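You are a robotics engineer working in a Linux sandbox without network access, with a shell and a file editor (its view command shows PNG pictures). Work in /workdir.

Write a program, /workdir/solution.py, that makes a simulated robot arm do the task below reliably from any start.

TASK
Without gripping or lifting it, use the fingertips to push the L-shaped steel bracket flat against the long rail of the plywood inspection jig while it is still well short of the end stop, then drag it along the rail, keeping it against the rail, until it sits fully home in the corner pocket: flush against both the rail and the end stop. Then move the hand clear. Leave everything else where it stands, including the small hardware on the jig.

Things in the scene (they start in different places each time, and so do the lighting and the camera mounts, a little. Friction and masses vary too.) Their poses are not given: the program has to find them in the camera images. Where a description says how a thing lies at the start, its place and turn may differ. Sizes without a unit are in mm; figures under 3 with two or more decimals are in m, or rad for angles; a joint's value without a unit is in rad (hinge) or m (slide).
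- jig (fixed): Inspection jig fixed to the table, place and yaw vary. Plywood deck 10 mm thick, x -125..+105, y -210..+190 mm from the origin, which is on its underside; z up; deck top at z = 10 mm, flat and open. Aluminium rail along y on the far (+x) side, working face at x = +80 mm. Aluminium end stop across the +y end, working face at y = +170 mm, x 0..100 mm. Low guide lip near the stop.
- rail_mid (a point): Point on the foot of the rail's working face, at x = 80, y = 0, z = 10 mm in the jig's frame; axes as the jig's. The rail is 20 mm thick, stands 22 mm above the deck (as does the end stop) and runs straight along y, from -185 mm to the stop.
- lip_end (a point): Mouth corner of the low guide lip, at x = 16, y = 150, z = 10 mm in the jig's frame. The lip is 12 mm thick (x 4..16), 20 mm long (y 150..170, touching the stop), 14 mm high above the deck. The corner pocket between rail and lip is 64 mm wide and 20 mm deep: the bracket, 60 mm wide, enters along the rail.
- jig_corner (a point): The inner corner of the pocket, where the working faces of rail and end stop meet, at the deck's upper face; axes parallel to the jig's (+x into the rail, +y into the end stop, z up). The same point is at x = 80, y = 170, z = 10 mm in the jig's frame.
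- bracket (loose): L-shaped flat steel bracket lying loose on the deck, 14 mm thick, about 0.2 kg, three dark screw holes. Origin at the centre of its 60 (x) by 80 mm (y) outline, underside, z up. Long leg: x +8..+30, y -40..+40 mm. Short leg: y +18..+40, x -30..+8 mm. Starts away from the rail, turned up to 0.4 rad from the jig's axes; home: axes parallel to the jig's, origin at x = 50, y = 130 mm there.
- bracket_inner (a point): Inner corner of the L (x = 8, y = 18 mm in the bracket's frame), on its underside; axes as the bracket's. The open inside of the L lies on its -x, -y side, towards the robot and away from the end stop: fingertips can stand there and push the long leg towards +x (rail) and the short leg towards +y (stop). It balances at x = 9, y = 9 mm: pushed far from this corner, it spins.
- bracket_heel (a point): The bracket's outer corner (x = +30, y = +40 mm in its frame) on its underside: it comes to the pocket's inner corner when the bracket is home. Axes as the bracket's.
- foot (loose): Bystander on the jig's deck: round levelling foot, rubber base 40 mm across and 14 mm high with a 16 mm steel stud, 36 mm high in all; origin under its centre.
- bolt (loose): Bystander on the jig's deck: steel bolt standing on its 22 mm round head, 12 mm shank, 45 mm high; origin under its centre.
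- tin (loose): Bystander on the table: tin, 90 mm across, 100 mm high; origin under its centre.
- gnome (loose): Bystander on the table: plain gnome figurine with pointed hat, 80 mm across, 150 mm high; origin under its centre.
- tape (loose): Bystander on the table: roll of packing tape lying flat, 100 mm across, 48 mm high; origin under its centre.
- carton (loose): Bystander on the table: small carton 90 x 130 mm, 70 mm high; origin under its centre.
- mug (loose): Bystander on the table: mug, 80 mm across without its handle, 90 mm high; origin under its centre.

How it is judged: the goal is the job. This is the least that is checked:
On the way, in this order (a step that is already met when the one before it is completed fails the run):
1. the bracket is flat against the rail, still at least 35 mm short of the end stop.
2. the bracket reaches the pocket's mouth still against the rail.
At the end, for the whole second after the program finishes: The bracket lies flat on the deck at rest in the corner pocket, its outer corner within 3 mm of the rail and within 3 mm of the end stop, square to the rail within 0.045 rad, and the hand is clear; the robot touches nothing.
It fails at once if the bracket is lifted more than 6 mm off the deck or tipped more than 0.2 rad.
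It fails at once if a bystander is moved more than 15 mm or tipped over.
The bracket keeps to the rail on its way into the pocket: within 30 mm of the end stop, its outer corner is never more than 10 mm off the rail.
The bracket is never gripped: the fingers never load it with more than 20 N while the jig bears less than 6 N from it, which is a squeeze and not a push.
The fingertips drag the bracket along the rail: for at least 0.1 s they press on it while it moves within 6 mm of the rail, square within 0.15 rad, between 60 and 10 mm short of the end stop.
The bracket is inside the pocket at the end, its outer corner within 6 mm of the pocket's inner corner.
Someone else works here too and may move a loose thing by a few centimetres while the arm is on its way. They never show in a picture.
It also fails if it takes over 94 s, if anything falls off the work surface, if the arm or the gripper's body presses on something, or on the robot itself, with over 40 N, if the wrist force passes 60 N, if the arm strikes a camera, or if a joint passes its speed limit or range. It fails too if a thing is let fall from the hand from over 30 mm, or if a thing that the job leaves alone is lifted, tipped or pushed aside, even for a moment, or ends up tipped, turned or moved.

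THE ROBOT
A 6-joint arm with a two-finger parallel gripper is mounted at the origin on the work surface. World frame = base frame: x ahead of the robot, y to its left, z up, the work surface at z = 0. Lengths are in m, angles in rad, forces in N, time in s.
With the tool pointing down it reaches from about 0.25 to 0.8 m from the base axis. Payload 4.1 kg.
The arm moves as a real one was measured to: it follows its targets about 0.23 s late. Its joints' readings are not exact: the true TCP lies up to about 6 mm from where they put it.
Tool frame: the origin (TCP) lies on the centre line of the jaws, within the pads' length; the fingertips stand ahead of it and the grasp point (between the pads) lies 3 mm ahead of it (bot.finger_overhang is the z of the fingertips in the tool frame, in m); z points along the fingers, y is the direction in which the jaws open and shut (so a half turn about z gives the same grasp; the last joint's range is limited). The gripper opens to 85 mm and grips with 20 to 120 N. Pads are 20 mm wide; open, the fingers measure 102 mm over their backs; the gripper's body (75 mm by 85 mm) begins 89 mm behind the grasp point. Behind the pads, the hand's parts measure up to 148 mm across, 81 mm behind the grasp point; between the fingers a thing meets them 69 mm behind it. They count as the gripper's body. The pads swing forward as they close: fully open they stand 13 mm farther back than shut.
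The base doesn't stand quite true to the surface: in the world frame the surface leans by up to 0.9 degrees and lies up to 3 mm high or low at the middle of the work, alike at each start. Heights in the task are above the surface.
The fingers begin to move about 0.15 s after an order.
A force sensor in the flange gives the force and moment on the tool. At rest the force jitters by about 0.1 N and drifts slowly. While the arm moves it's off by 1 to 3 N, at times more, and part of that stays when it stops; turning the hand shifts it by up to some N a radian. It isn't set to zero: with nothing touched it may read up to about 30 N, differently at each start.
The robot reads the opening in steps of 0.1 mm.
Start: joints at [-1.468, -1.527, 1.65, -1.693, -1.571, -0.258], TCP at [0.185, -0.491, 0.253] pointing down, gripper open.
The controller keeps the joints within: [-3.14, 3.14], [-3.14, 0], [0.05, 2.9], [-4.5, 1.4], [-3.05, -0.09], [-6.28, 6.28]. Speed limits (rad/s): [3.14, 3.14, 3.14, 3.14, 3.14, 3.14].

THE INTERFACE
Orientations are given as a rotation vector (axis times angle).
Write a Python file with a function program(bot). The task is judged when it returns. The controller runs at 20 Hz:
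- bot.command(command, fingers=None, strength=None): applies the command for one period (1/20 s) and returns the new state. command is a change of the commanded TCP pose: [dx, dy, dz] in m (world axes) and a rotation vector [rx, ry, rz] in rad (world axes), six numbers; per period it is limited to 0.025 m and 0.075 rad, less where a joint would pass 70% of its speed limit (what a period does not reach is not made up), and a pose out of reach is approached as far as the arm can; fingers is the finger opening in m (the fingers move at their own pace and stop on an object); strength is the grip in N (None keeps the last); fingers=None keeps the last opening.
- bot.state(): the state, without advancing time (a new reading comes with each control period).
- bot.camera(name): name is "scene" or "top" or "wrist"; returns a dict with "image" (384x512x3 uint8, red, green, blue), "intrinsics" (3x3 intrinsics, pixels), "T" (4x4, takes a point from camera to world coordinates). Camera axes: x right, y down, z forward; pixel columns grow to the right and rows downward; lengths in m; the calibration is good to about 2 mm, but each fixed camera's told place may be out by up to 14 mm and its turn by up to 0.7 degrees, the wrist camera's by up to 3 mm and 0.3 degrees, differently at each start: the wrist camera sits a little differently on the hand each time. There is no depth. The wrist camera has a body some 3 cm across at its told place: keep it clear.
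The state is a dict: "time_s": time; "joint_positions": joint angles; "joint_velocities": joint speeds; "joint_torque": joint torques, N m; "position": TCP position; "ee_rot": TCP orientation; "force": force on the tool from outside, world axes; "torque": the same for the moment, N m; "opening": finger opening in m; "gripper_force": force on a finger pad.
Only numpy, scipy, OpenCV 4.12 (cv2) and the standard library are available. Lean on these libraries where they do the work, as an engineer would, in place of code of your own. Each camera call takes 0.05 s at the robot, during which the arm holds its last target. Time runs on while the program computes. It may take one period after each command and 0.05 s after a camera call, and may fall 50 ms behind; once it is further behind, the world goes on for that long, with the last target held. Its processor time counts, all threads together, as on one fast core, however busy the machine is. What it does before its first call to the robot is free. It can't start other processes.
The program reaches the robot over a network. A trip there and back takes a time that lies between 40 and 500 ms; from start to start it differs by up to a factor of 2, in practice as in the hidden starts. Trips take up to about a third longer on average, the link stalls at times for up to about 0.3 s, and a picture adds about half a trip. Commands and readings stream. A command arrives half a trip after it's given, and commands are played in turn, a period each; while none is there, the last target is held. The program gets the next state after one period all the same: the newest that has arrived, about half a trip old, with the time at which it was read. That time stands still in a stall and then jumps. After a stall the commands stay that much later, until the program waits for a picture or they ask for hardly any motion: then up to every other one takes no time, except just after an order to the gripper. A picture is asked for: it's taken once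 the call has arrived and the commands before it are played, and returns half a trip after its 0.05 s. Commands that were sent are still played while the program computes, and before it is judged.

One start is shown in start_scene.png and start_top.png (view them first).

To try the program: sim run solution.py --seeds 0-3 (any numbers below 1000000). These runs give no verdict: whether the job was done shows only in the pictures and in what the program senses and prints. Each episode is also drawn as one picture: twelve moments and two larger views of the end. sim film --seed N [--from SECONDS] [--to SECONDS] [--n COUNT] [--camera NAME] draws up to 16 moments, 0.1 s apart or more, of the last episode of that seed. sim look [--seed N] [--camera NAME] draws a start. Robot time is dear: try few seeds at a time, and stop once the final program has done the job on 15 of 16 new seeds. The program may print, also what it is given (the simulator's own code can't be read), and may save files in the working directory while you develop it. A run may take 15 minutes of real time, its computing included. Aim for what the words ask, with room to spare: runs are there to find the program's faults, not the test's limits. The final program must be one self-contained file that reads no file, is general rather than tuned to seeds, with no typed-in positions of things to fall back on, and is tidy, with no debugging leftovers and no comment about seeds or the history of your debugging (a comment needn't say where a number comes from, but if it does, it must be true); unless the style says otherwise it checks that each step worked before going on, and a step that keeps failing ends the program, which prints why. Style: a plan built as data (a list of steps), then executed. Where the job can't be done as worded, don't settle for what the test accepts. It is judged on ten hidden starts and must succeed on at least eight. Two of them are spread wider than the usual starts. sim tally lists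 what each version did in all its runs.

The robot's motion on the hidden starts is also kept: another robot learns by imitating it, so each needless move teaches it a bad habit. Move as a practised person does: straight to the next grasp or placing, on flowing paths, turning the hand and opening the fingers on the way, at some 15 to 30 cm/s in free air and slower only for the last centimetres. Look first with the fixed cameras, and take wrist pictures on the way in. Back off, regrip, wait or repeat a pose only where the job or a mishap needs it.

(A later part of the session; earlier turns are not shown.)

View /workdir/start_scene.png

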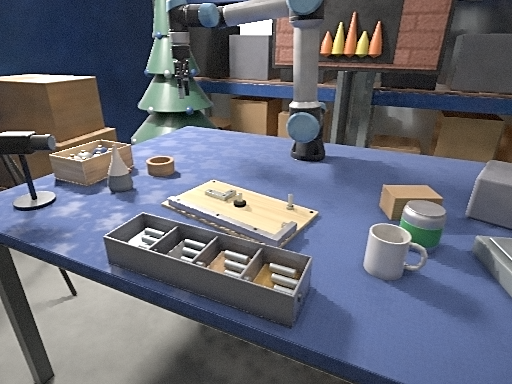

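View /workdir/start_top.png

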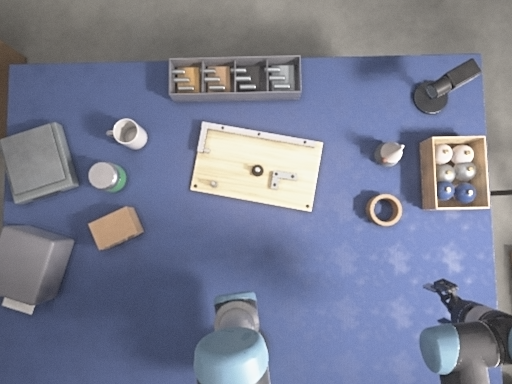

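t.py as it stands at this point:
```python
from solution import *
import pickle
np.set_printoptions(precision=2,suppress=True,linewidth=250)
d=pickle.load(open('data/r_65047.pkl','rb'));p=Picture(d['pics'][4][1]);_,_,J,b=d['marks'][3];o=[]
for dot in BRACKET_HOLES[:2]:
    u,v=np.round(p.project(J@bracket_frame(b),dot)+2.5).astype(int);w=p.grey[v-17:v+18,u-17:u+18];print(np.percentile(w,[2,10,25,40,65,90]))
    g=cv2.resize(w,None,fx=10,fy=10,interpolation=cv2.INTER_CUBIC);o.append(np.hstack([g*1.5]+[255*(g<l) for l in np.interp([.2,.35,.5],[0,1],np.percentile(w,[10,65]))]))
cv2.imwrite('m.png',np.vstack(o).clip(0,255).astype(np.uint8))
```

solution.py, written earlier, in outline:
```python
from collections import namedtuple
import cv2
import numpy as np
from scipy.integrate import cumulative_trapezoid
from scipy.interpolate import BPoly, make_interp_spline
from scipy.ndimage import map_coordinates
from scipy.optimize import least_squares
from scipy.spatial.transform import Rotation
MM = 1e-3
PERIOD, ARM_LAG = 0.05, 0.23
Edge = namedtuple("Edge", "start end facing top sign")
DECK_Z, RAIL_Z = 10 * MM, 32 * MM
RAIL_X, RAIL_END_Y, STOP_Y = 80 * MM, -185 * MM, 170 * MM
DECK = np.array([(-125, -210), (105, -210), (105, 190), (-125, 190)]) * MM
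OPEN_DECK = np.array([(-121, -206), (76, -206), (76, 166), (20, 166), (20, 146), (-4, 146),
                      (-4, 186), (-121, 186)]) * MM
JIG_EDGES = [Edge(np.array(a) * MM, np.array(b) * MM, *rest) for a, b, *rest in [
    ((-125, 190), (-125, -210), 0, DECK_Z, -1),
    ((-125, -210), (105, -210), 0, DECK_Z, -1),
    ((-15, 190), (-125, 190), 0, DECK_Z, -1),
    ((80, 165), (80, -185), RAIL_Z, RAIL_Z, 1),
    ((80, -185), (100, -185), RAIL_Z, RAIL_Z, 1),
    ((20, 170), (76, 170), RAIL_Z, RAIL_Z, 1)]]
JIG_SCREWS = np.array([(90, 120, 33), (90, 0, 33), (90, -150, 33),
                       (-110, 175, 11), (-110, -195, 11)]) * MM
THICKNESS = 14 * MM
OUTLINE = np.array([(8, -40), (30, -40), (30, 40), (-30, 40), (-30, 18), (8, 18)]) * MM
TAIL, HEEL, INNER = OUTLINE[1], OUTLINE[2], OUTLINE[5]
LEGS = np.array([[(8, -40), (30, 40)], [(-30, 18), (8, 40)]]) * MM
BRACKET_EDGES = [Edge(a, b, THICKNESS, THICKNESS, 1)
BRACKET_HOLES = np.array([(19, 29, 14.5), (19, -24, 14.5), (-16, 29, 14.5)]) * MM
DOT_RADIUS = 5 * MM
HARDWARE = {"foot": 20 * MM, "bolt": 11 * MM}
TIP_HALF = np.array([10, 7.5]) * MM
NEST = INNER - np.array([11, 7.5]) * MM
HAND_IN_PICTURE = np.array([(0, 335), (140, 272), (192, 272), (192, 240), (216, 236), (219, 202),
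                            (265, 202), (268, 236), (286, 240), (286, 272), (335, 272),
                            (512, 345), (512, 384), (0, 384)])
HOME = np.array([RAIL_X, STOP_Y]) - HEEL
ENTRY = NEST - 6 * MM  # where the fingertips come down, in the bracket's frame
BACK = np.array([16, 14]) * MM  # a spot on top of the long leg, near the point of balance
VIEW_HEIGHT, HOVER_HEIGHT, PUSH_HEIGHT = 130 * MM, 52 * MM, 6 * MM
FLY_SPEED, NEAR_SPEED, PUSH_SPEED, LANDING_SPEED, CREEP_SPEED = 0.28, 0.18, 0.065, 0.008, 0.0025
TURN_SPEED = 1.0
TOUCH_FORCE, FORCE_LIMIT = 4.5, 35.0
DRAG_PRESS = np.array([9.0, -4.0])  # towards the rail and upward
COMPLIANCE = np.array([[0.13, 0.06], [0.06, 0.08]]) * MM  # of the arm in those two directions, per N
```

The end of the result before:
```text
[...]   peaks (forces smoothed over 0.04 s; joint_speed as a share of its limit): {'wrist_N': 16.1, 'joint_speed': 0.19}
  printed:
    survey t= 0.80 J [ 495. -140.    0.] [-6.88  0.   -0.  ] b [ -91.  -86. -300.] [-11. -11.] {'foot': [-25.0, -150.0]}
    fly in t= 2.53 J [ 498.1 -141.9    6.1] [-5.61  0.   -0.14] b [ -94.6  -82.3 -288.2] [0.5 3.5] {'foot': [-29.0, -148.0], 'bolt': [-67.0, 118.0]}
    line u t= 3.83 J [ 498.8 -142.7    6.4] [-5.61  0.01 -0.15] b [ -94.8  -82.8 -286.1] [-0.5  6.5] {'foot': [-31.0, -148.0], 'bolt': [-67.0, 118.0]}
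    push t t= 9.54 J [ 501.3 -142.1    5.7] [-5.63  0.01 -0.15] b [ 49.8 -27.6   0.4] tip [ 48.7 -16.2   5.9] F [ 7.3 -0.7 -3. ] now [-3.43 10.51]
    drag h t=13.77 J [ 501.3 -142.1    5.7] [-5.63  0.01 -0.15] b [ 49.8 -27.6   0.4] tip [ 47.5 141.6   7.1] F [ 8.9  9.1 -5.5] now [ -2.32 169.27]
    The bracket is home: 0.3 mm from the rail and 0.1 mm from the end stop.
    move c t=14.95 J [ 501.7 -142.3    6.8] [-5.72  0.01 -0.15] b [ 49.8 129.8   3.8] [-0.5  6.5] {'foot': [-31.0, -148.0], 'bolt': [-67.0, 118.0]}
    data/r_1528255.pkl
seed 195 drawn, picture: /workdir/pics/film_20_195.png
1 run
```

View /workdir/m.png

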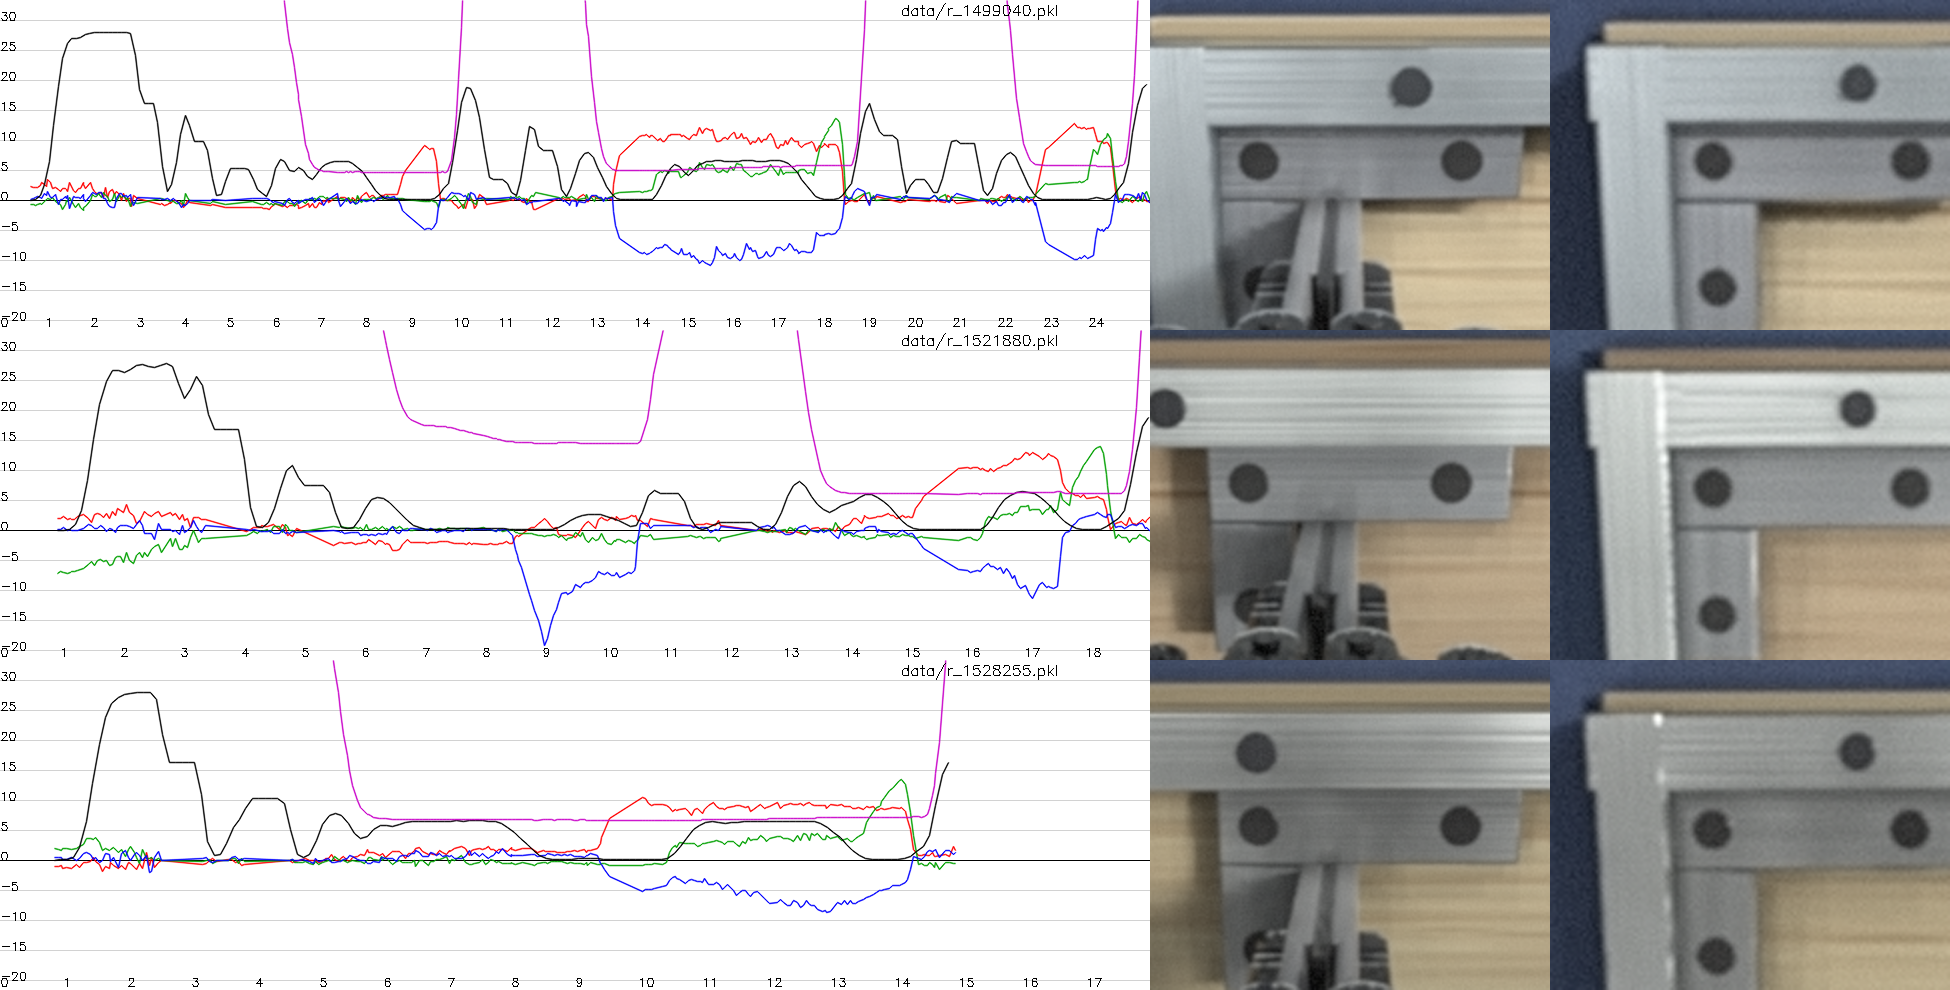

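```bash
cd /workdir; cat > t.py <<'E'
from solution import *
import pickle,glob
np.set_printoptions(precision=1,suppress=True,linewidth=170)
o=[]
for f in sorted(glob.glob('data/r_*.pkl')):
    d=pickle.load(open(f,'rb'));w=[p[1] for p in d['pics'] if p[0]=='wrist']
    class B:
        finger_overhang=.022
        def camera(s,n): return w[0]
        def state(s): return d['s0']
    W=WristMount(B());P=[Picture(c) for c in (w[1],w[2],w[-1])];L=[W.likeness(p) for p in P];sh=W.SHIFTS[(L[0]+L[1]).argmax()]
    print(f,sh,*[(W.SHIFTS[l.argmax()].tolist(),round(float(l.max()),1)) for l in L]);r=[]
    for c,p in zip(w[1:3],P):
        im=cv2.resize(c['image'][198:248,217:267,::-1],None,fx=5,fy=5,interpolation=cv2.INTER_CUBIC)
        for q in p.project(p.T@W.tool_in_camera,[(.01,y,.022) for y in(-.0075,0,.0075)])+sh: cv2.circle(im,np.round((q-[217,198])*5+2).astype(int),2,(0,0,255),-1)
        r.append(im)
    o.append(np.vstack(r))
o+=[o[0]*0]*(16-len(o));cv2.imwrite('m.png',np.vstack([np.hstack(o[:8]),np.hstack(o[8:16])]))
E
python3 t.py
```

View /workdir/m.png

```text
data/r_1499040.pkl [1.5 2. ] ([1.0, 2.0], -4.8) ([2.0, -4.0], -6.4) ([1.0, 2.0], -5.6)
data/r_1507689.pkl [0.5 5. ] ([0.5, 5.0], -3.1) ([0.5, 5.0], -5.4) ([0.5, 5.0], -4.7)
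data/r_1521880.pkl [-0.5 -1.5] ([-0.5, -1.5], -5.5) ([-0.5, -1.0], -6.6) ([-0.5, -1.5], -6.6)
data/r_1525956.pkl [ 1.  -2.5] ([1.0, -2.5], -3.8) ([1.0, -2.5], -5.1) ([1.0, -2.5], -4.5)
data/r_1526810.pkl [3.5 3. ] ([3.5, 3.0], -6.1) ([3.5, 3.5], -7.2) ([4.0, 3.5], -6.2)
data/r_1528255.pkl [-0.5  6.5] ([0.5, 3.5], -7.5) ([-0.5, 6.5], -7.3) ([0.0, 6.0], -6.4)
data/r_1533929.pkl [1.5 3. ] ([1.5, 3.0], -4.3) ([1.0, 3.0], -5.0) ([1.5, 2.5], -5.4)
data/r_1545753.pkl [0.5 0.5] ([0.5, 0.5], -7.1) ([1.0, 0.5], -7.2) ([0.5, 0.5], -5.7)
data/r_1547198.pkl [0.  2.5] ([0.0, 2.5], -5.8) ([-0.5, 2.5], -6.8) ([0.0, 2.5], -5.3)
data/r_1550192.pkl [1. 3.] ([1.0, 3.0], -6.9) ([0.5, 3.0], -7.7) ([1.0, 3.0], -5.5)
data/r_1568097.pkl [1. 4.] ([1.0, 4.0], -5.1) ([0.0, 4.0], -7.2) ([1.0, 3.5], -5.3)
data/r_65044.pkl [ 0.5 -1.5] ([1.0, -3.5], -4.1) ([0.0, -1.5], -7.1) ([0.0, -1.5], -5.9)
data/r_65045.pkl [ 2. -4.] ([1.5, -4.0], -4.3) ([2.0, -4.0], -5.8) ([1.5, -4.0], -4.7)
data/r_65047.pkl [2.  2.5] ([2.0, 2.5], -7.2) ([2.5, 2.5], -6.7) ([2.5, 2.5], -8.0)
data/r_65049.pkl [-0.5  1.5] ([-0.5, 1.5], -5.5) ([-0.5, 1.5], -6.0) ([-0.5, 3.0], -5.4)
```

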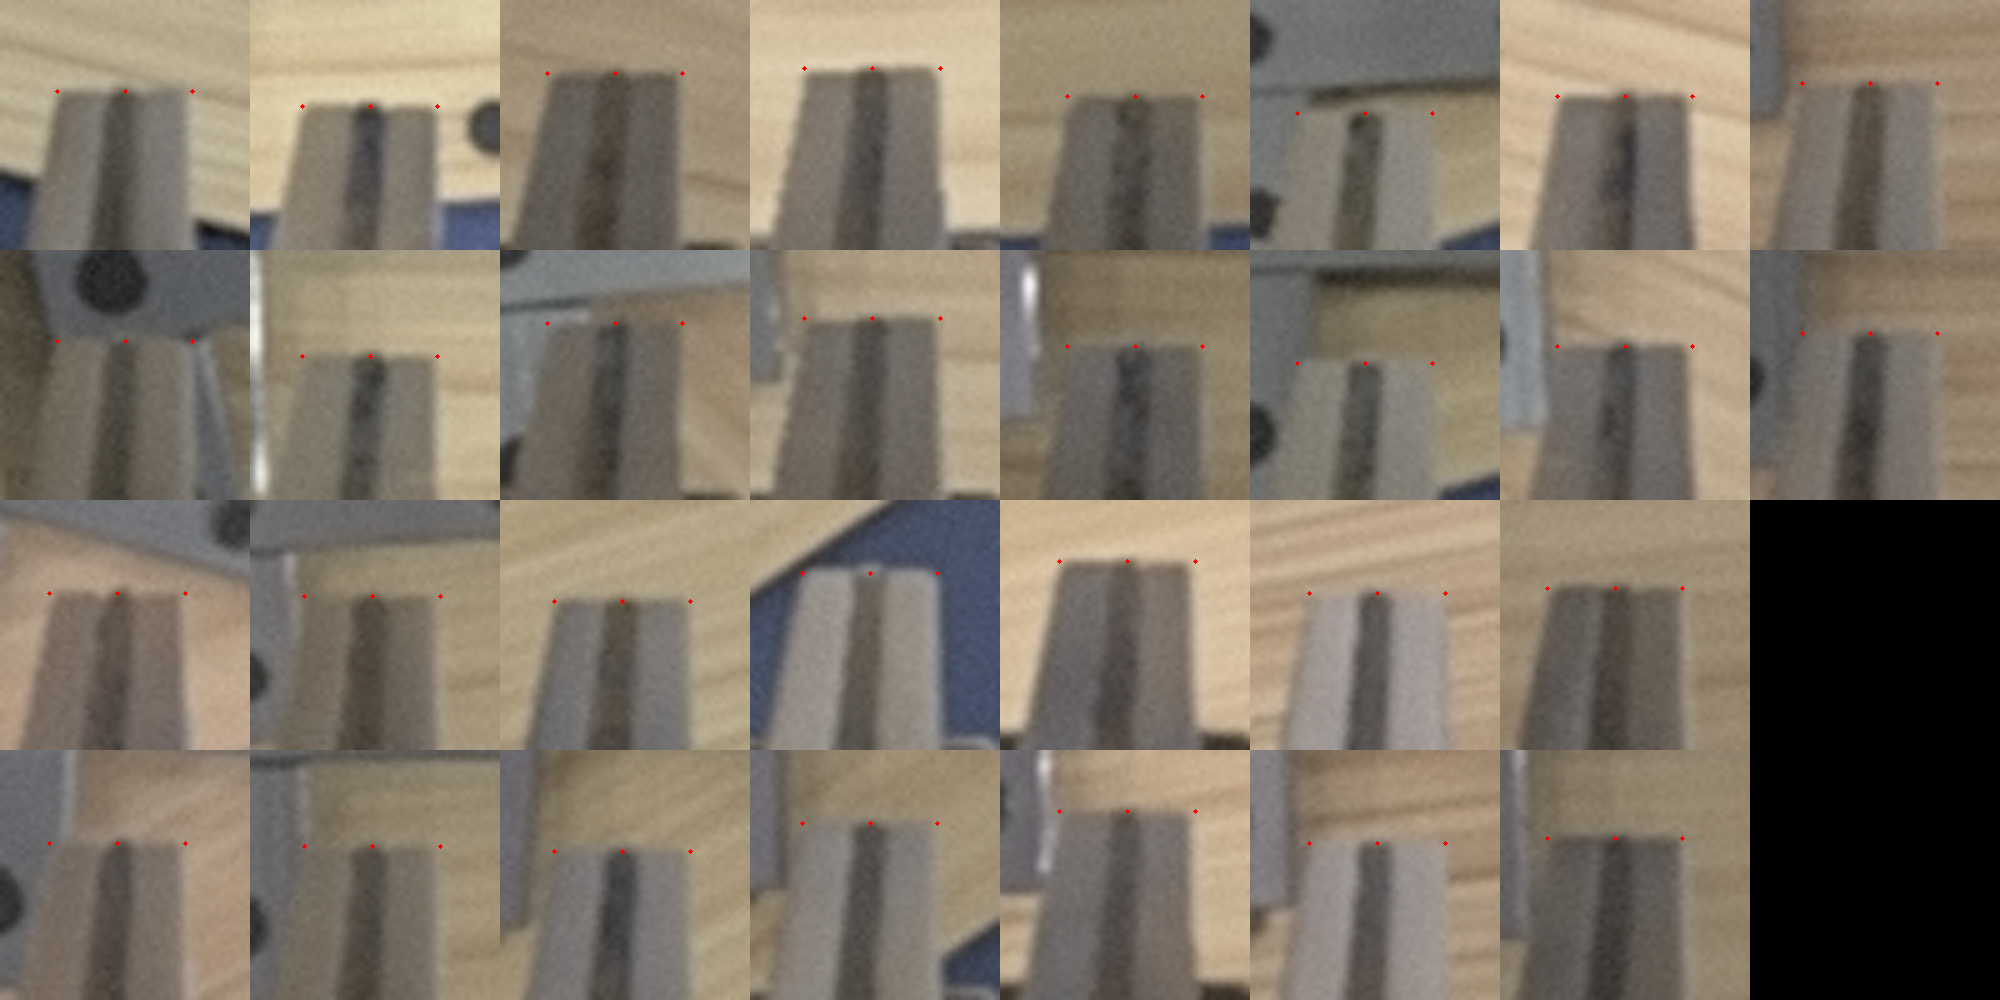

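```bash
cd /workdir; sed -n 1,335p solution.py
```

```bash
cd /workdir; sed -n '336,$p' solution.py; python3 -m pyflakes solution.py; awk 'length>120' solution.py
```

```text
"""Push the L-shaped bracket to the jig's rail, then drag it along the rail into the corner pocket.

The shut fingertips stand in the inner corner of the L. The cameras find the jig and the bracket
by their known shapes; the force sensor governs the contacts with the rail and the end stop.
Lengths are in m, and places are in the jig's frame, unless said otherwise.
"""
from collections import namedtuple

import cv2
import numpy as np
from scipy.integrate import cumulative_trapezoid
from scipy.interpolate import BPoly, make_interp_spline
from scipy.ndimage import map_coordinates
from scipy.optimize import least_squares
from scipy.spatial.transform import Rotation

MM = 1e-3
PERIOD, ARM_LAG = 0.05, 0.23

# An edge of an outline runs from start to end with its material on the left. It is seen at the
# height 'facing' when its side faces the camera, else at 'top'. Metal sides mirror the wood, so
# only their top shows. 'sign' is that of the change in the colour's warmth on the way out.
Edge = namedtuple("Edge", "start end facing top sign")

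# The jig.
DECK_Z, RAIL_Z = 10 * MM, 32 * MM
RAIL_X, RAIL_END_Y, STOP_Y = 80 * MM, -185 * MM, 170 * MM
DECK = np.array([(-125, -210), (105, -210), (105, 190), (-125, 190)]) * MM
OPEN_DECK = np.array([(-121, -206), (76, -206), (76, 166), (20, 166), (20, 146), (-4, 146),
                      (-4, 186), (-121, 186)]) * MM
JIG_EDGES = [Edge(np.array(a) * MM, np.array(b) * MM, *rest) for a, b, *rest in [
    ((-125, 190), (-125, -210), 0, DECK_Z, -1),
    ((-125, -210), (105, -210), 0, DECK_Z, -1),
    ((-15, 190), (-125, 190), 0, DECK_Z, -1),
    ((80, 165), (80, -185), RAIL_Z, RAIL_Z, 1),
    ((80, -185), (100, -185), RAIL_Z, RAIL_Z, 1),
    ((20, 170), (76, 170), RAIL_Z, RAIL_Z, 1)]]
JIG_SCREWS = np.array([(90, 120, 33), (90, 0, 33), (90, -150, 33),
                       (-110, 175, 11), (-110, -195, 11)]) * MM

# The bracket, in its own frame.
THICKNESS = 14 * MM
OUTLINE = np.array([(8, -40), (30, -40), (30, 40), (-30, 40), (-30, 18), (8, 18)]) * MM
TAIL, HEEL, INNER = OUTLINE[1], OUTLINE[2], OUTLINE[5]
LEGS = np.array([[(8, -40), (30, 40)], [(-30, 18), (8, 40)]]) * MM
BRACKET_EDGES = [Edge(a, b, THICKNESS, THICKNESS, 1)
                 for a, b in zip(OUTLINE, np.roll(OUTLINE, -1, axis=0))]
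BRACKET_HOLES = np.array([(19, 29, 14.5), (19, -24, 14.5), (-16, 29, 14.5)]) * MM
DOT_RADIUS = 5 * MM

# The small hardware on the deck: radius of each piece, the larger first.
HARDWARE = {"foot": 20 * MM, "bolt": 11 * MM}

# The shut hand: half the size of the fingertips, where their middle stands in the bracket's frame
# when they touch both legs, and the part of a wrist picture that the hand hides (pixels).
TIP_HALF = np.array([10, 7.5]) * MM
NEST = INNER - np.array([11, 7.5]) * MM
HAND_IN_PICTURE = np.array([(0, 335), (140, 272), (192, 272), (192, 240), (216, 236), (219, 202),
                            (265, 202), (268, 236), (286, 240), (286, 272), (335, 272),
                            (512, 345), (512, 384), (0, 384)])

# The work. Heights are those of the fingertips above the deck.
HOME = np.array([RAIL_X, STOP_Y]) - HEEL
ENTRY = NEST - 6 * MM  # where the fingertips come down, in the bracket's frame
BACK = np.array([16, 14]) * MM  # a spot on top of the long leg, near the point of balance
VIEW_HEIGHT, HOVER_HEIGHT, PUSH_HEIGHT = 130 * MM, 52 * MM, 6 * MM
FLY_SPEED, NEAR_SPEED, PUSH_SPEED, LANDING_SPEED, CREEP_SPEED = 0.28, 0.18, 0.065, 0.008, 0.0025
TURN_SPEED = 1.0
TOUCH_FORCE, FORCE_LIMIT = 4.5, 35.0
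DRAG_PRESS = np.array([9.0, -4.0])  # towards the rail and upward
COMPLIANCE = np.array([[0.13, 0.06], [0.06, 0.08]]) * MM  # of the arm in those two directions, per N
PRESS_RATE = 0.9  # share of a force error taken out per second; the loop's delay limits it
TOE_IN = 0.005  # the drag aims this much into the rail, so that errors tend to keep the contact
PRELOAD = 0.7 * MM  # how far a target lies beyond a contact, for a light press
RUN_UP = 45 * MM  # least way left to the end stop when the bracket comes to the rail
LAST_RETRY_TIME = 70.0
WORK_MIDDLE, WORK_REACH = (0.55, 0.0), (0.40, 0.55)  # the part of the table that is searched (world)

# How far the jig's pose may be out before the first wrist picture, and from one to the next.
FIRST_DOUBT = np.array([6 * MM, 6 * MM, 6 * MM, 0.02, 0.0035, 0.0035])
LATER_DOUBT = np.array([2 * MM, 2 * MM, 2 * MM, 0.005, 0.0015, 0.0015])


class StepFailed(Exception):
    """A step did not do its job; the text says why."""


# ---------------------------------------------------------------- geometry

def frame(x=0.0, y=0.0, z=0.0, yaw=0.0, roll=0.0, pitch=0.0):
    """A 4x4 pose; the angles form a rotation vector."""
    T = np.eye(4)
    T[:3, :3] = cv2.Rodrigues(np.array([roll, pitch, yaw], float))[0]
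    T[:3, 3] = x, y, z
    return T


def transform(T, points):
    return np.asarray(points) @ T[:3, :3].T + T[:3, 3]


def turned(points, yaw):
    """Plane points turned about the origin."""
    z = (np.asarray(points) @ [1, 1j]) * np.exp(1j * np.asarray(yaw))
    return np.stack([z.real, z.imag], axis=-1)


def on_bracket(bracket, points):
    """Where points of the bracket lie when it is at (x, y, yaw)."""
    return bracket[:2] + turned(points, bracket[2])


def bracket_frame(bracket):
    return frame(bracket[0], bracket[1], DECK_Z, bracket[2])


def circle(radius):
    return turned([radius, 0], np.linspace(0, 2 * np.pi, 24, endpoint=False))


def clearance(boxes, poses, hardware):
    """Least gap between the hardware and boxes (low, high corner) carried through (x, y, yaw) poses."""
    gaps = [np.inf]
    for name, place in hardware.items():
        local = turned(place - poses[:, :2], -poses[:, 2])
        gaps += [np.linalg.norm(local - np.clip(local, low, high), axis=1).min() - HARDWARE[name]
                 for low, high in boxes]
    return min(gaps)


# ---------------------------------------------------------------- vision

class Grid:
    """A raster on a level plane of some frame; columns run along x and rows along y."""

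    def __init__(self, low, high, z, cell):
        self.low, self.z, self.cell = np.array(low), z, cell
        self.size = tuple(int(n) for n in np.round((high - self.low) / cell) + 1)

    def filled(self, polygon):
        mask = np.zeros(self.size[::-1], np.uint8)
        corners = np.round((polygon - self.low) / self.cell * 16).astype(np.int32)
        return cv2.fillPoly(mask, [corners], 1, shift=4)

    def patch(self, polygon, rim):
        """A square grid about the origin, with masks of the polygon and of a rim around it."""
        half = self.cell * np.ceil((np.linalg.norm(polygon, axis=1).max() + 1.5 * rim) / self.cell)
        patch = Grid([-half, -half], [half, half], self.z, self.cell)
        inside = patch.filled(polygon).astype(np.float32)
        kernel = np.ones((2 * round(rim / self.cell) + 1,) * 2, np.uint8)
        return patch, inside, cv2.dilate(inside, kernel) - inside

    def match(self, layers, yaws):
        """The (x, y, yaw) at which the (evidence, template) layers correlate best, and the score."""
        half = len(layers[0][1]) // 2
        padded = [(np.pad(evidence.astype(np.float32), half), template) for evidence, template in layers]
        best, best_score = None, -np.inf
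        for yaw in yaws:
            turn = cv2.getRotationMatrix2D((half, half), -np.degrees(yaw), 1)
            scores = sum(cv2.matchTemplate(evidence, cv2.warpAffine(template, turn, template.shape), cv2.TM_CCORR)
                         for evidence, template in padded)
            _, score, _, place = cv2.minMaxLoc(scores)
            if score > best_score:
                best, best_score = np.r_[self.low + np.array(place) * self.cell, yaw], score
        return best, best_score


class Picture:
    """A camera picture. Its 'warmth' tells wood (> 0) from metal (0) and table (< 0), even in shadow."""

    def __init__(self, shot, hidden=None):
        self.K, self.T = shot["intrinsics"], np.array(shot["T"])
        red, green, blue = cv2.split(shot["image"].astype(np.float32))
        self.grey = (red + green + blue) / 3
        self.tint = red - blue
        self.warmth = self.tint / cv2.GaussianBlur(red + blue + 10, (0, 0), 1.5)
        self.visible = np.zeros_like(self.grey)
        self.visible[2:-2, 2:-2] = 1
        if hidden is not None:
            cv2.fillPoly(self.visible, [hidden], 0)

    def project(self, pose, points):
        rays = transform(np.linalg.solve(self.T, pose), points) @ self.K.T
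        return rays[..., :2] / rays[..., 2:]

    def from_above(self, channel, pose, grid):
        """A channel resampled on a grid in the frame 'pose'."""
        to_plane = np.array([[grid.cell, 0, grid.low[0]], [0, grid.cell, grid.low[1]],
                             [0, 0, grid.z], [0, 0, 1]])
        homography = self.K @ np.linalg.solve(self.T, pose)[:3] @ to_plane
        return cv2.warpPerspective(channel, homography, grid.size,
                                   flags=cv2.INTER_LINEAR | cv2.WARP_INVERSE_MAP)

    def find_edges(self, pose, edges, reach):
        """Points on the edges, the pixels (within reach) where they are seen, and the normals there."""
        eye = np.linalg.solve(pose, self.T)[:2, 3]
        samples = []
        for edge in edges:
            length = np.linalg.norm(edge.end - edge.start)
            along = (edge.end - edge.start) / length
            z = edge.facing if (eye - edge.start) @ [along[1], -along[0]] > 0 else edge.top
            samples += [[*(edge.start + along * d), z, *along, 0, edge.sign]
                        for d in np.linspace(4 * MM, length - 4 * MM, max(3, int(length / (7 * MM))))]
        points, along, sign = np.split(np.array(samples), [3, 6], axis=1)
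        pixels = self.project(pose, points)
        normals = turned(self.project(pose, points + along * MM) - pixels, np.pi / 2)
        normals /= np.linalg.norm(normals, axis=1, keepdims=True)
        offsets = np.arange(-reach - 3, reach + 3.1, 0.5)
        lines = pixels[:, None] + offsets[:, None] * normals[:, None]
        warmth, tint, visible = (
            np.lib.stride_tricks.sliding_window_view(
                map_coordinates(channel, [lines[..., 1], lines[..., 0]], order=1), 13, axis=1)
            for channel in (self.warmth, self.tint, self.visible))
        steps = (warmth[..., 8] - warmth[..., 4]) * sign * (visible.min(axis=2) > 0.99)
        at = np.arange(len(points)), steps.argmax(axis=1)
        rise = (tint[at] - tint[at][:, :1]) * sign
        found = (steps[at] > 0.03) & (rise[:, -1] > 5)
        outside = np.clip(rise / np.maximum(rise[:, -1:], 1), 0, 1).sum(axis=1)
        seen = pixels + (offsets[at[1] + 6] + (6.5 - outside) / 2)[:, None] * normals
        return points[found], seen[found], normals[found]

    def find_dots(self, pose, dots, reach):
        """Those of the round dots whose rims are seen within reach, and their centres in pixels."""
        zoom, matches = 8, []
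        for dot in dots:
            pixel, rim = self.project(pose, [dot, dot + [0, DOT_RADIUS, 0]])
            if map_coordinates(self.visible, pixel[::-1, None], order=1)[0] < 0.99:
                continue
            radius, pixel = np.linalg.norm(rim - pixel), np.round(pixel)
            half = int(radius) + 3
            spokes = np.mgrid[-half:half + 1, -half:half + 1][::-1].astype(np.float32)
            distance = np.hypot(*spokes) + 1e-6
            ring = np.exp(-(distance - float(radius)) ** 2)
            window = cv2.getRectSubPix(self.grey, (2 * (half + reach) + 1,) * 2, tuple(pixel))
            slopes = np.array(np.gradient(cv2.GaussianBlur(window, (0, 0), 0.6))[::-1])
            slopes /= np.hypot(*slopes) + 6
            scores = np.abs(sum(cv2.matchTemplate(slope, spoke * ring / distance / ring.sum(), cv2.TM_CCORR)
                                for slope, spoke in zip(slopes, spokes)))
            fine = cv2.resize(scores, None, fx=zoom, fy=zoom, interpolation=cv2.INTER_LANCZOS4)
            _, score, _, place = cv2.minMaxLoc(fine)
            if score > 0.33:
                matches.append([*dot, *(pixel - reach + (np.array(place) + 0.5) / zoom - 0.5)])
        return np.split(np.reshape(matches, (-1, 5)), [3], axis=1)

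    def misfit(self, pose, edges, dots):
        """Weighted errors of a pose against edges and dots found in this picture."""
        points, seen, normals = edges
        across = ((self.project(pose, points) - seen) * normals).sum(axis=1)
        return np.r_[across / 2, 4 * (self.project(pose, dots[0]) - dots[1]).ravel()]


def find_jig(picture, about, reach, yaws):
    """The jig's rough pose: the deck-shaped patch that is not table, near the frame 'about'."""
    grid = Grid(-np.array(reach), reach, DECK_Z, max(reach) / 110)
    warmth, visible = (picture.from_above(c, about, grid) for c in (picture.warmth, picture.visible))
    table = min(np.percentile(warmth[visible > 0.99], 15), -0.1)
    evidence = np.clip(1.4 - 4 * warmth / table, -1, 1) * visible
    _, inside, rim = grid.patch(DECK, 25 * MM)
    (x, y, yaw), score = grid.match([(evidence, (inside - rim) / (inside + rim).sum())], yaws)
    if score < 0.25:
        raise StepFailed("the jig is not to be seen")
    return about @ frame(x, y, 0, yaw)


def open_deck(picture, jig):
    """A grid level with the bracket's top, where on it the open deck is seen, and what is seen there:
    how little like wood its colour is (0 to 1), and its brightness."""
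    grid = Grid(DECK[0] - 20 * MM, DECK[2], DECK_Z + THICKNESS, 2 * MM)
    warmth, grey, visible = (picture.from_above(channel, jig, grid)
                             for channel in (picture.warmth, picture.grey, picture.visible))
    seen = (visible > 0.99) & (grid.filled(OPEN_DECK) > 0)
    if not seen.any():
        raise StepFailed("the deck is not to be seen")
    wood = max(np.median(warmth[seen]), 0.02)
    return grid, seen, np.clip(1 - warmth / wood, 0, 1) * seen, grey


def find_bracket(picture, jig, least_score=0.3):
    """The bracket's rough (x, y, yaw), wherever it lies on the deck: a grey L with three dark holes."""
    grid, seen, metal, grey = open_deck(picture, jig)
    surround = cv2.morphologyEx(grey, cv2.MORPH_CLOSE, cv2.getStructuringElement(cv2.MORPH_ELLIPSE, (7, 7)))
    spots = np.clip(3 * (surround - grey) / (surround + 1), 0, 1) * seen
    patch, inside, rim = grid.patch(OUTLINE, 8 * MM)
    square = np.array([(-2, -2), (2, -2), (2, 2), (-2, 2)]) * MM
    holes = sum(patch.filled(hole[:2] + square) for hole in BRACKET_HOLES).astype(np.float32)
    inside, rim, holes = (mask / mask.sum() for mask in (inside, rim, holes))
    bracket, score = grid.match([(metal, inside - rim), (spots, (holes - inside) / 2)],
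                                np.arange(-1.2, 1.21, 0.1))
    if score < least_score:
        raise StepFailed("the bracket is not to be seen on the deck")
    return bracket


def refine(picture, jig, bracket, doubt):
    """Fit the poses of jig and bracket to their edges and dots.

    'doubt' is how far the jig's pose may be out, in the order of frame()'s arguments.
    """
    doubt = np.r_[doubt, 10 * MM, 10 * MM, 0.2]

    def poses(change):
        moved = jig @ frame(*change[:6] * doubt[:6])
        return moved, moved @ bracket_frame(bracket + change[6:] * doubt[6:])

    def errors(change, features):
        return np.concatenate([change] + [picture.misfit(pose, *found)
                                          for pose, found in zip(poses(change), features)])

    change = np.zeros(9)
    models = (JIG_EDGES, JIG_SCREWS), (BRACKET_EDGES, BRACKET_HOLES)
    pixel = (picture.T[2, 3] - jig[2, 3]) / picture.K[0, 0]
    for reach in (max(4, round(8 * MM / pixel)), 4):
        features = [(picture.find_edges(pose, edges, reach), picture.find_dots(pose, dots, reach))
                    for pose, (edges, dots) in zip(poses(change), models)]
        fit = least_squares(errors, change, args=(features,), loss="soft_l1", ftol=1e-3, max_nfev=12)
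        change = fit.x
    for name, pose, found in zip(("jig", "bracket"), poses(change), features):
        if np.sum(np.abs(picture.misfit(pose, *found)) < 1.5) < 8:
            raise StepFailed(f"the {name}'s outline does not fit the picture")
    doubt_left = np.sqrt(np.diag(np.linalg.pinv(fit.jac.T @ fit.jac))) * doubt
    if doubt_left[:2].max() > 4 * MM:
        raise StepFailed("too little of the jig is in view")
    return poses(change)[0], bracket + change[6:] * doubt[6:]


def find_hardware(picture, jig, bracket, names):
    """The places of those of the named pieces of hardware that this picture shows whole."""
    grid, seen, metal, grey = open_deck(picture, jig)
    evidence = {"foot": np.clip(2.2 - 3.3 * grey / np.median(grey[seen]), 0, 1), "bolt": metal}
    free = cv2.dilate(grid.filled(on_bracket(bracket, OUTLINE)), np.ones((5, 5), np.uint8)) == 0
    free &= cv2.erode(grid.filled(DECK), np.ones((17, 17), np.uint8), borderValue=0) > 0
    places = {}
    for name in names:
        disc = circle(HARDWARE[name])
        _, inside, rim = grid.patch(disc, 6 * MM)
```

```text
        place, score = grid.match([(evidence[name] * (seen & free), inside / inside.sum() - rim / rim.sum())], [0])
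        if score > 0.3:
            free &= grid.filled(place[:2] + 2 * disc) == 0
            if seen[grid.filled(place[:2] + disc) > 0].all():
                places[name] = place[:2]
    return places


class WristMount:
    """Corrects the wrist camera's told place from where it sees the shut fingertips."""

    SHIFTS = np.mgrid[-11:11.1:0.5, -11:11.1:0.5].reshape(2, -1).T

    def __init__(self, bot):
        """The arm must be at rest."""
        camera, state = bot.camera("wrist")["T"], bot.state()
        roll, pitch, yaw = state["ee_rot"]
        self.tool_in_camera = np.linalg.solve(camera, frame(*state["position"], yaw, roll, pitch))
        self.overhang = bot.finger_overhang
        self.votes = np.zeros(len(self.SHIFTS))

    def correct(self, picture, tips_in_view):
        if tips_in_view:
            self.votes += self.likeness(picture)
        depth = transform(self.tool_in_camera, [TIP_HALF[0], 0, self.overhang])[2]
        picture.T = picture.T @ frame(*-self.SHIFTS[self.votes.argmax()] * depth / picture.K[0, 0])

    def likeness(self, picture):
        """How well the fingertips' outline and the dark seam between them fit, per shift in pixels."""
        tool = picture.T @ self.tool_in_camera

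        def brightness(start, end):
            """Log brightness, per shift, along a line on the fingers' near face: (y, back from the tip)."""
            line = [(TIP_HALF[0], y, self.overhang - back) for y, back in np.linspace(start, end, 10)]
            pixels = picture.project(tool, line) + self.SHIFTS[:, None]
            return np.log(map_coordinates(picture.grey, [pixels[..., 1], pixels[..., 0]], order=1) + 5)

        def lengthwise(y):
            return brightness((y, 3 * MM), (y, 22 * MM))

        def across(back, half_width):
            return brightness((-half_width, back), (half_width, back))

        side, seam = TIP_HALF[1], lengthwise(0)
        contrasts = [np.minimum(lengthwise(-2.5 * MM), lengthwise(2.5 * MM)) - seam,
                     np.abs(lengthwise(side + 0.7 * MM) - lengthwise(side - 0.7 * MM)),
                     np.abs(lengthwise(-side + 0.7 * MM) - lengthwise(-side - 0.7 * MM)),
                     np.abs(across(-2 * MM, 0.8 * side) - across(2 * MM, 0.8 * side)),
                     np.abs(across(-2 * MM, 0.5 * MM) - across(2 * MM, 0.5 * MM))]
        return np.log(np.maximum(np.mean(contrasts, axis=2), 0) + 0.05).sum(axis=0)


# ---------------------------------------------------------------- motion

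def yaw_of(pose):
    return np.arctan2(pose[1, 0], pose[0, 0])


def curve(*controls):
    """Points along the Bezier curve with these control points."""
    return BPoly(np.array(controls)[:, None], [0, 1])(np.linspace(0, 1, 60))


def timed(path, speed, start_speed=0.0, end_speed=0.02):
    """One point of an (x, y, height, yaw) path per period, speeding up and slowing down evenly."""
    steps = np.diff(path, axis=0)
    lengths = np.maximum(np.linalg.norm(steps[:, :3], axis=1), np.abs(steps[:, 3]) * speed / TURN_SPEED)
    marks = np.r_[0, np.cumsum(lengths + 1e-9)]
    point_at = make_interp_spline(marks, path, k=1)
    gone, now = 0.0, start_speed
    while gone < marks[-1]:
        now = min(speed, now + 3 * speed * PERIOD, np.sqrt(end_speed ** 2 + 3 * speed * (marks[-1] - gone)))
        gone = min(marks[-1], gone + now * PERIOD)
        yield point_at(gone)


class Hand:
    """The shut, downward hand. A pose is the fingertips' (x, y, height above the deck, yaw) on the jig."""

    def __init__(self, bot, scene):
        self.bot, self.scene = bot, scene
        state = bot.state()
        self.position, self.rotation = np.array(state["position"]), Rotation.from_rotvec(state["ee_rot"])
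        self.lift = np.array([0, 0, DECK_Z + bot.finger_overhang])
        self.tare()

    def tare(self):
        self.no_load = np.array(self.bot.state()["force"])

    def on_jig(self, position, rotation):
        jig = self.scene.jig
        return np.r_[transform(np.linalg.inv(jig), position) - self.lift,
                     yaw_of(jig[:3, :3].T @ rotation.as_matrix())]

    def target(self):
        return self.on_jig(self.position, self.rotation)

    def actual(self):
        state = self.bot.state()
        return self.on_jig(state["position"], Rotation.from_rotvec(state["ee_rot"]))

    def press(self):
        """The force that the fingertips exert, in the jig's axes."""
        return (self.no_load - self.bot.state()["force"]) @ self.scene.jig[:3, :3]

    def send(self, pose, guarded=True):
        position = transform(self.scene.jig, pose[:3] + self.lift)
        rotation = Rotation.from_euler("xz", [np.pi, pose[3] + yaw_of(self.scene.jig)])
        self.bot.command(np.r_[position - self.position, (rotation * self.rotation.inv()).as_rotvec()],
                         fingers=0.0)
        self.position, self.rotation = position, rotation
        force = np.linalg.norm(self.press())
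        if guarded and force > FORCE_LIMIT:
            raise StepFailed(f"the fingertips met {force:.0f} N")

    def follow(self, poses, guarded=True):
        for pose in poses:
            self.send(pose, guarded)

    def feel_for(self, what, direction, reach):
        """Creep on from the target until a contact is felt near it, and keep a light press on that.

        The target only advances while it is just ahead of the arm, which bounds the force despite the delay.
        """
        start, direction, further = self.target(), np.r_[direction, 0], 0.0
        for _ in range(round(2 * reach / CREEP_SPEED / PERIOD)):
            self.send(start + further * direction)
            reached = (self.actual() - start) @ direction
            if self.press() @ direction[:3] > TOUCH_FORCE and reached > -3 * MM:
                self.send(start + (reached + PRELOAD) * direction)
                return
            if further < min(reached + 2 * PRELOAD, reach):
                further += CREEP_SPEED * PERIOD
        raise StepFailed(f"{what} was not felt")


def keeps_clear(poses, hardware):
    """Whether the bracket passes the hardware by a few mm, or at least comes no nearer than it starts."""
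    return clearance(LEGS, poses, hardware) > min(4 * MM, clearance(LEGS, poses[:1], hardware) - 1 * MM)


def plan_push(bracket, hardware, least_run_up):
    """The fingertips' (x, y, yaw) path from the bracket's inner corner until it lies on the rail, or None.

    They stay in the corner while they head a little to the left of the bracket's own x axis, so the
    path bends as the hand turns the bracket square. That lead, and how soon the turn is made, are
    chosen to keep clear of the hardware and to land on the rail well short of the end stop.
    """
    start = on_bracket(bracket, NEST)
    x = np.linspace(start[0], max(HOME[0] + NEST[0], start[0] + 0.1 * MM), 40)
    span = x[-1] - x[0]
    turn_lengths = [0.9 * span]
    if bracket[2] > 0.05:  # clockwise, the short leg gives the leverage for a quick turn
        turn_lengths.append(min(0.9 * span, 45 * MM * bracket[2]))
    options = []
    for quick, turn_length in enumerate(turn_lengths):
        yaw = bracket[2] * np.clip(1 - (x - x[0]) / turn_length, 0, 1)
        for lead in np.arange(0 if bracket[2] > 0.05 else -0.1, 0.61, 0.05):
            y = start[1] + cumulative_trapezoid(np.tan(np.clip(yaw + lead, -1, 1)), x, initial=0)
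            poses = np.c_[np.c_[x, y] - turned(NEST, yaw), yaw]
            gap, run_up = clearance(LEGS, poses[2:], hardware), HOME[1] - poses[-1, 1]
            on_rail = poses[-1, 1] + TAIL[1] - RAIL_END_Y
            shortfalls = np.maximum([15 * MM - gap, 70 * MM - run_up, 10 * MM - on_rail], 0)
            if run_up > least_run_up and keeps_clear(poses, hardware):
                cost = 4 * (lead - 0.25) ** 2 + 0.1 * quick + shortfalls @ [60, 25, 30]
                options.append((cost, np.c_[x, y, yaw]))
    return min(options, key=lambda option: option[0])[1] if options else None


def plan_room(bracket, hardware):
    """The nearest pose along the deck, turned square if there is space, that leaves an easy push."""
    for shift in sorted(np.arange(-80, 81, 10) * MM, key=abs):
        for yaw in (0, bracket[2]):
            goal = np.array([min(bracket[0], HOME[0] - 3 * MM), bracket[1] + shift, yaw])
            if (goal[1] + TAIL[1] > RAIL_END_Y and keeps_clear(np.linspace(bracket, goal, 20), hardware)
                    and plan_push(goal, hardware, RUN_UP + 20 * MM) is not None):
                return goal
    raise StepFailed("there is no free way to the rail that ends well short of the end stop")


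# ---------------------------------------------------------------- the job

class Scene:
    """What the cameras have shown: the jig's pose in the world, and the things on its deck."""

    def __init__(self, bot):
        self.bot = bot
        self.jig, self.bracket, self.hardware = None, None, {}
        self.mount = None
        self.seen_close = self.came_to_rail = False

    def look_from_top(self):
        picture = Picture(self.bot.camera("top"))
        self.jig = find_jig(picture, frame(*WORK_MIDDLE), WORK_REACH, np.arange(-0.8, 0.81, 0.04))
        self.bracket = find_bracket(picture, self.jig, least_score=0.15)
        self.hardware = find_hardware(picture, self.jig, self.bracket, ["foot"])

    def look_from_wrist(self, tips_in_view=True):
        """Measure everything anew, since any loose thing may have been moved."""
        picture = Picture(self.bot.camera("wrist"), HAND_IN_PICTURE)
        self.mount.correct(picture, tips_in_view)
        jig, doubt = self.jig, LATER_DOUBT
        if not self.seen_close:
            jig, doubt = find_jig(picture, jig, (0.19, 0.27), np.linspace(-0.045, 0.045, 7)), FIRST_DOUBT
        self.jig, self.bracket = refine(picture, jig, find_bracket(picture, jig), doubt)
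        self.hardware.update(find_hardware(picture, self.jig, self.bracket, HARDWARE))
        self.seen_close = True

    def push_path(self):
        """The push from where the bracket lies; one that was already dragged along needs no new run-up."""
        under_way = self.came_to_rail and self.rail_gap() < 4 * MM
        return plan_push(self.bracket, self.hardware, -np.inf if under_way else RUN_UP)

    def rail_gap(self):
        """The larger of the gaps between the rail and the two ends of the long leg."""
        return RAIL_X - on_bracket(self.bracket, [HEEL, TAIL])[:, 0].min()

    def stop_gap(self):
        return STOP_Y - on_bracket(self.bracket, HEEL)[1]

    def over(self, point, height):
        """The hand's pose over a point of the bracket, square to its legs."""
        return np.r_[on_bracket(self.bracket, point), height, self.bracket[2]]


def survey(scene, hand):
    scene.look_from_top()
    scene.mount = WristMount(scene.bot)


def check_reach(scene, hand):
    places = transform(scene.jig, [[*scene.bracket[:2], 0], [*HOME, 0]])
    if not all(0.2 < distance < 0.85 for distance in np.linalg.norm(places, axis=1)):
        raise StepFailed("the jig is out of reach")


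def fly_in(scene, hand):
    """Come in over the bracket, still nearly square to the jig so that the rail and an end are in view."""
    start, goal = hand.target(), scene.over(ENTRY, VIEW_HEIGHT)
    goal[0], goal[3] = max(goal[0], RAIL_X - 120 * MM), np.clip(goal[3], -0.3, 0.3)
    crest = start + 0.9 * (goal - start)
    crest[2:] = max(start[2], goal[2]), goal[3]
    hand.follow(timed(curve(start, crest, goal), FLY_SPEED, end_speed=0.08))


def check_deck(scene, hand):
    scene.look_from_wrist()


def is_hemmed_in(scene):
    return scene.push_path() is None


def make_room(scene, hand):
    """Lay the fingertips on the bracket and slide it away from the end stop or from hardware in its way."""
    hand.follow(timed([hand.target(), scene.over(BACK, HOVER_HEIGHT)], NEAR_SPEED, 0.05, 0.05))
    scene.look_from_wrist(tips_in_view=False)
    goal = plan_room(scene.bracket, scene.hardware)
    hand.tare()
    way_down = curve(hand.target(), scene.over(BACK, HOVER_HEIGHT), scene.over(BACK, THICKNESS + 3 * MM))
    hand.follow(timed(way_down, PUSH_SPEED, 0.03, LANDING_SPEED))
    hand.feel_for("the bracket's top", [0, 0, -1], reach=9 * MM)
    there = np.r_[on_bracket(goal, BACK), hand.target()[2], goal[2]]
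    hand.follow(timed([hand.target(), there], 0.04, end_speed=LANDING_SPEED))
    hand.follow([there] * round(ARM_LAG / PERIOD))
    scene.bracket = goal
    way_up = curve(there, scene.over(BACK, HOVER_HEIGHT), scene.over(ENTRY, HOVER_HEIGHT))
    hand.follow(timed(way_up, NEAR_SPEED))


def check_room(scene, hand):
    scene.look_from_wrist(tips_in_view=False)
    if is_hemmed_in(scene):
        raise StepFailed("the bracket still has no free way to the rail")


def line_up(scene, hand):
    hand.follow(timed([hand.target(), scene.over(ENTRY, HOVER_HEIGHT)], NEAR_SPEED, 0.08, 0.05))


def check_lined_up(scene, hand):
    scene.look_from_wrist()
    error = scene.over(ENTRY, HOVER_HEIGHT) - hand.target()
    if np.linalg.norm(error[:2]) > 10 * MM or abs(error[3]) > 0.2 or is_hemmed_in(scene):
        raise StepFailed("the bracket no longer lies as it did")
    if clearance([(ENTRY - TIP_HALF, ENTRY + TIP_HALF)], scene.bracket[None], scene.hardware) < 0:
        raise StepFailed("hardware stands in the bracket's inner corner")


def push_to_rail(scene, hand):
    """Go down into the open inside of the L, and on in one sweep until the rail is felt."""
    path = np.insert(scene.push_path(), 2, PUSH_HEIGHT, axis=1)
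    entry = scene.over(ENTRY, PUSH_HEIGHT)
    hand.tare()
    way_in = curve(hand.target(), scene.over(ENTRY, HOVER_HEIGHT / 2), entry, entry, path[0])
    hand.follow(timed(way_in, 0.09, 0.05, 0.03))
    hand.follow(timed([*path, path[-1] + [PRELOAD, 0, 0, 0]], PUSH_SPEED, 0.03, LANDING_SPEED))
    hand.feel_for("the rail", [1, 0, 0], reach=6 * MM)


def check_on_rail(scene, hand):
    scene.look_from_wrist(tips_in_view=False)
    if scene.rail_gap() > 2 * MM:
        raise StepFailed(f"the bracket is {scene.rail_gap() / MM:.1f} mm off the rail")
    scene.came_to_rail = True


def drag_home(scene, hand):
    """Slide along the rail until the stop is felt, pressing lightly on the rail and, lest it lift, down."""
    if clearance(LEGS, np.linspace(scene.bracket, [*HOME, 0], 60), scene.hardware) < 0:
        raise StepFailed("hardware stands in the way along the rail")
    start, stop = hand.target(), HOME[1] + NEST[1]
    heading, way = np.array([TOE_IN, 1, 0, 0]), stop + 2 * PRELOAD - start[1]
    poses = list(timed([start, start + way * heading], PUSH_SPEED, end_speed=LANDING_SPEED))
    poses += [poses[-1] + further * heading for further in np.arange(0, 10 * MM, CREEP_SPEED * PERIOD)]
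    give, friction = np.zeros(4), [3.0]

    def press_at(pose):
        hand.send(pose + give)
        error = DRAG_PRESS - hand.press()[::2]
        give[::2] = np.clip(give[::2] + COMPLIANCE @ error * PRESS_RATE * PERIOD, -4 * MM, 4 * MM)
        return hand.press()

    for pose in poses:
        resistance, y = press_at(pose)[1], hand.actual()[1]
        if y > stop - 6 * MM:
            if resistance > np.median(friction[-15:]) + TOUCH_FORCE:
                break
        elif y > start[1] + 5 * MM:
            friction.append(resistance)
    else:
        raise StepFailed("the end stop was not felt")
    for _ in range(round(1.5 / PERIOD)):
        if press_at(pose)[0] > TOUCH_FORCE:  # firm on the rail as well
            break


def check_at_stop(scene, hand):
    error = hand.actual()[:2] - NEST - HOME
    if np.abs(error).max() > 6 * MM:
        raise StepFailed("the fingertips did not stop where the pocket is")


def move_clear(scene, hand):
    """Take the load off both legs at once, so that neither is dragged back, then leave upward."""
    unloaded = hand.actual()
    free = unloaded + [*turned([-4 * MM, -6 * MM], unloaded[3]), 0, 0]
    above = np.r_[free[0] - 15 * MM, free[1] - 15 * MM, VIEW_HEIGHT, free[3]]
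    hand.follow(timed([hand.target(), unloaded, free], 0.04, 0.02, 0.04), guarded=False)
    hand.follow(timed(curve(free, free + [0, 0, 2 * HOVER_HEIGHT, 0], above), 0.22, 0.04), guarded=False)


def check_home(scene, hand):
    scene.look_from_wrist(tips_in_view=False)
    gaps = f"{scene.rail_gap() / MM:.1f} mm from the rail and {scene.stop_gap() / MM:.1f} mm from the end stop"
    if max(scene.rail_gap(), scene.stop_gap()) > 2 * MM:
        raise StepFailed(f"the bracket is {gaps}")
    print(f"The bracket is home: {gaps}.")


Step = namedtuple("Step", "name act check retry_from only_if", defaults=[lambda scene: True])

PLAN = [
    Step("survey", survey, check_reach, retry_from="survey"),
    Step("fly in", fly_in, check_deck, retry_from="fly in"),
    Step("make room", make_room, check_room, retry_from="fly in", only_if=is_hemmed_in),
    Step("line up", line_up, check_lined_up, retry_from="make room"),
    Step("push to the rail", push_to_rail, check_on_rail, retry_from="fly in"),
    Step("drag home", drag_home, check_at_stop, retry_from="fly in"),
    Step("move clear", move_clear, check_home, retry_from="fly in"),
]
TRIES = 3


def program(bot):
    scene = Scene(bot)
    hand = Hand(bot, scene)
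    names = [step.name for step in PLAN]
    failures = dict.fromkeys(names, 0)
    index = 0
    while index < len(PLAN):
        step = PLAN[index]
        try:
            if step.only_if(scene):
                step.act(scene, hand)
                step.check(scene, hand)
            index += 1
        except StepFailed as why:
            failures[step.name] += 1
            if scene.seen_close and hand.target()[2] < HOVER_HEIGHT / 2:
                move_clear(scene, hand)
            if failures[step.name] == TRIES or bot.state()["time_s"] > LAST_RETRY_TIME:
                print(f"Giving up: step '{step.name}' failed because {why}.")
                return
            print(f"Step '{step.name}' failed because {why}; going on from '{step.retry_from}'.")
            index = names.index(step.retry_from)
```

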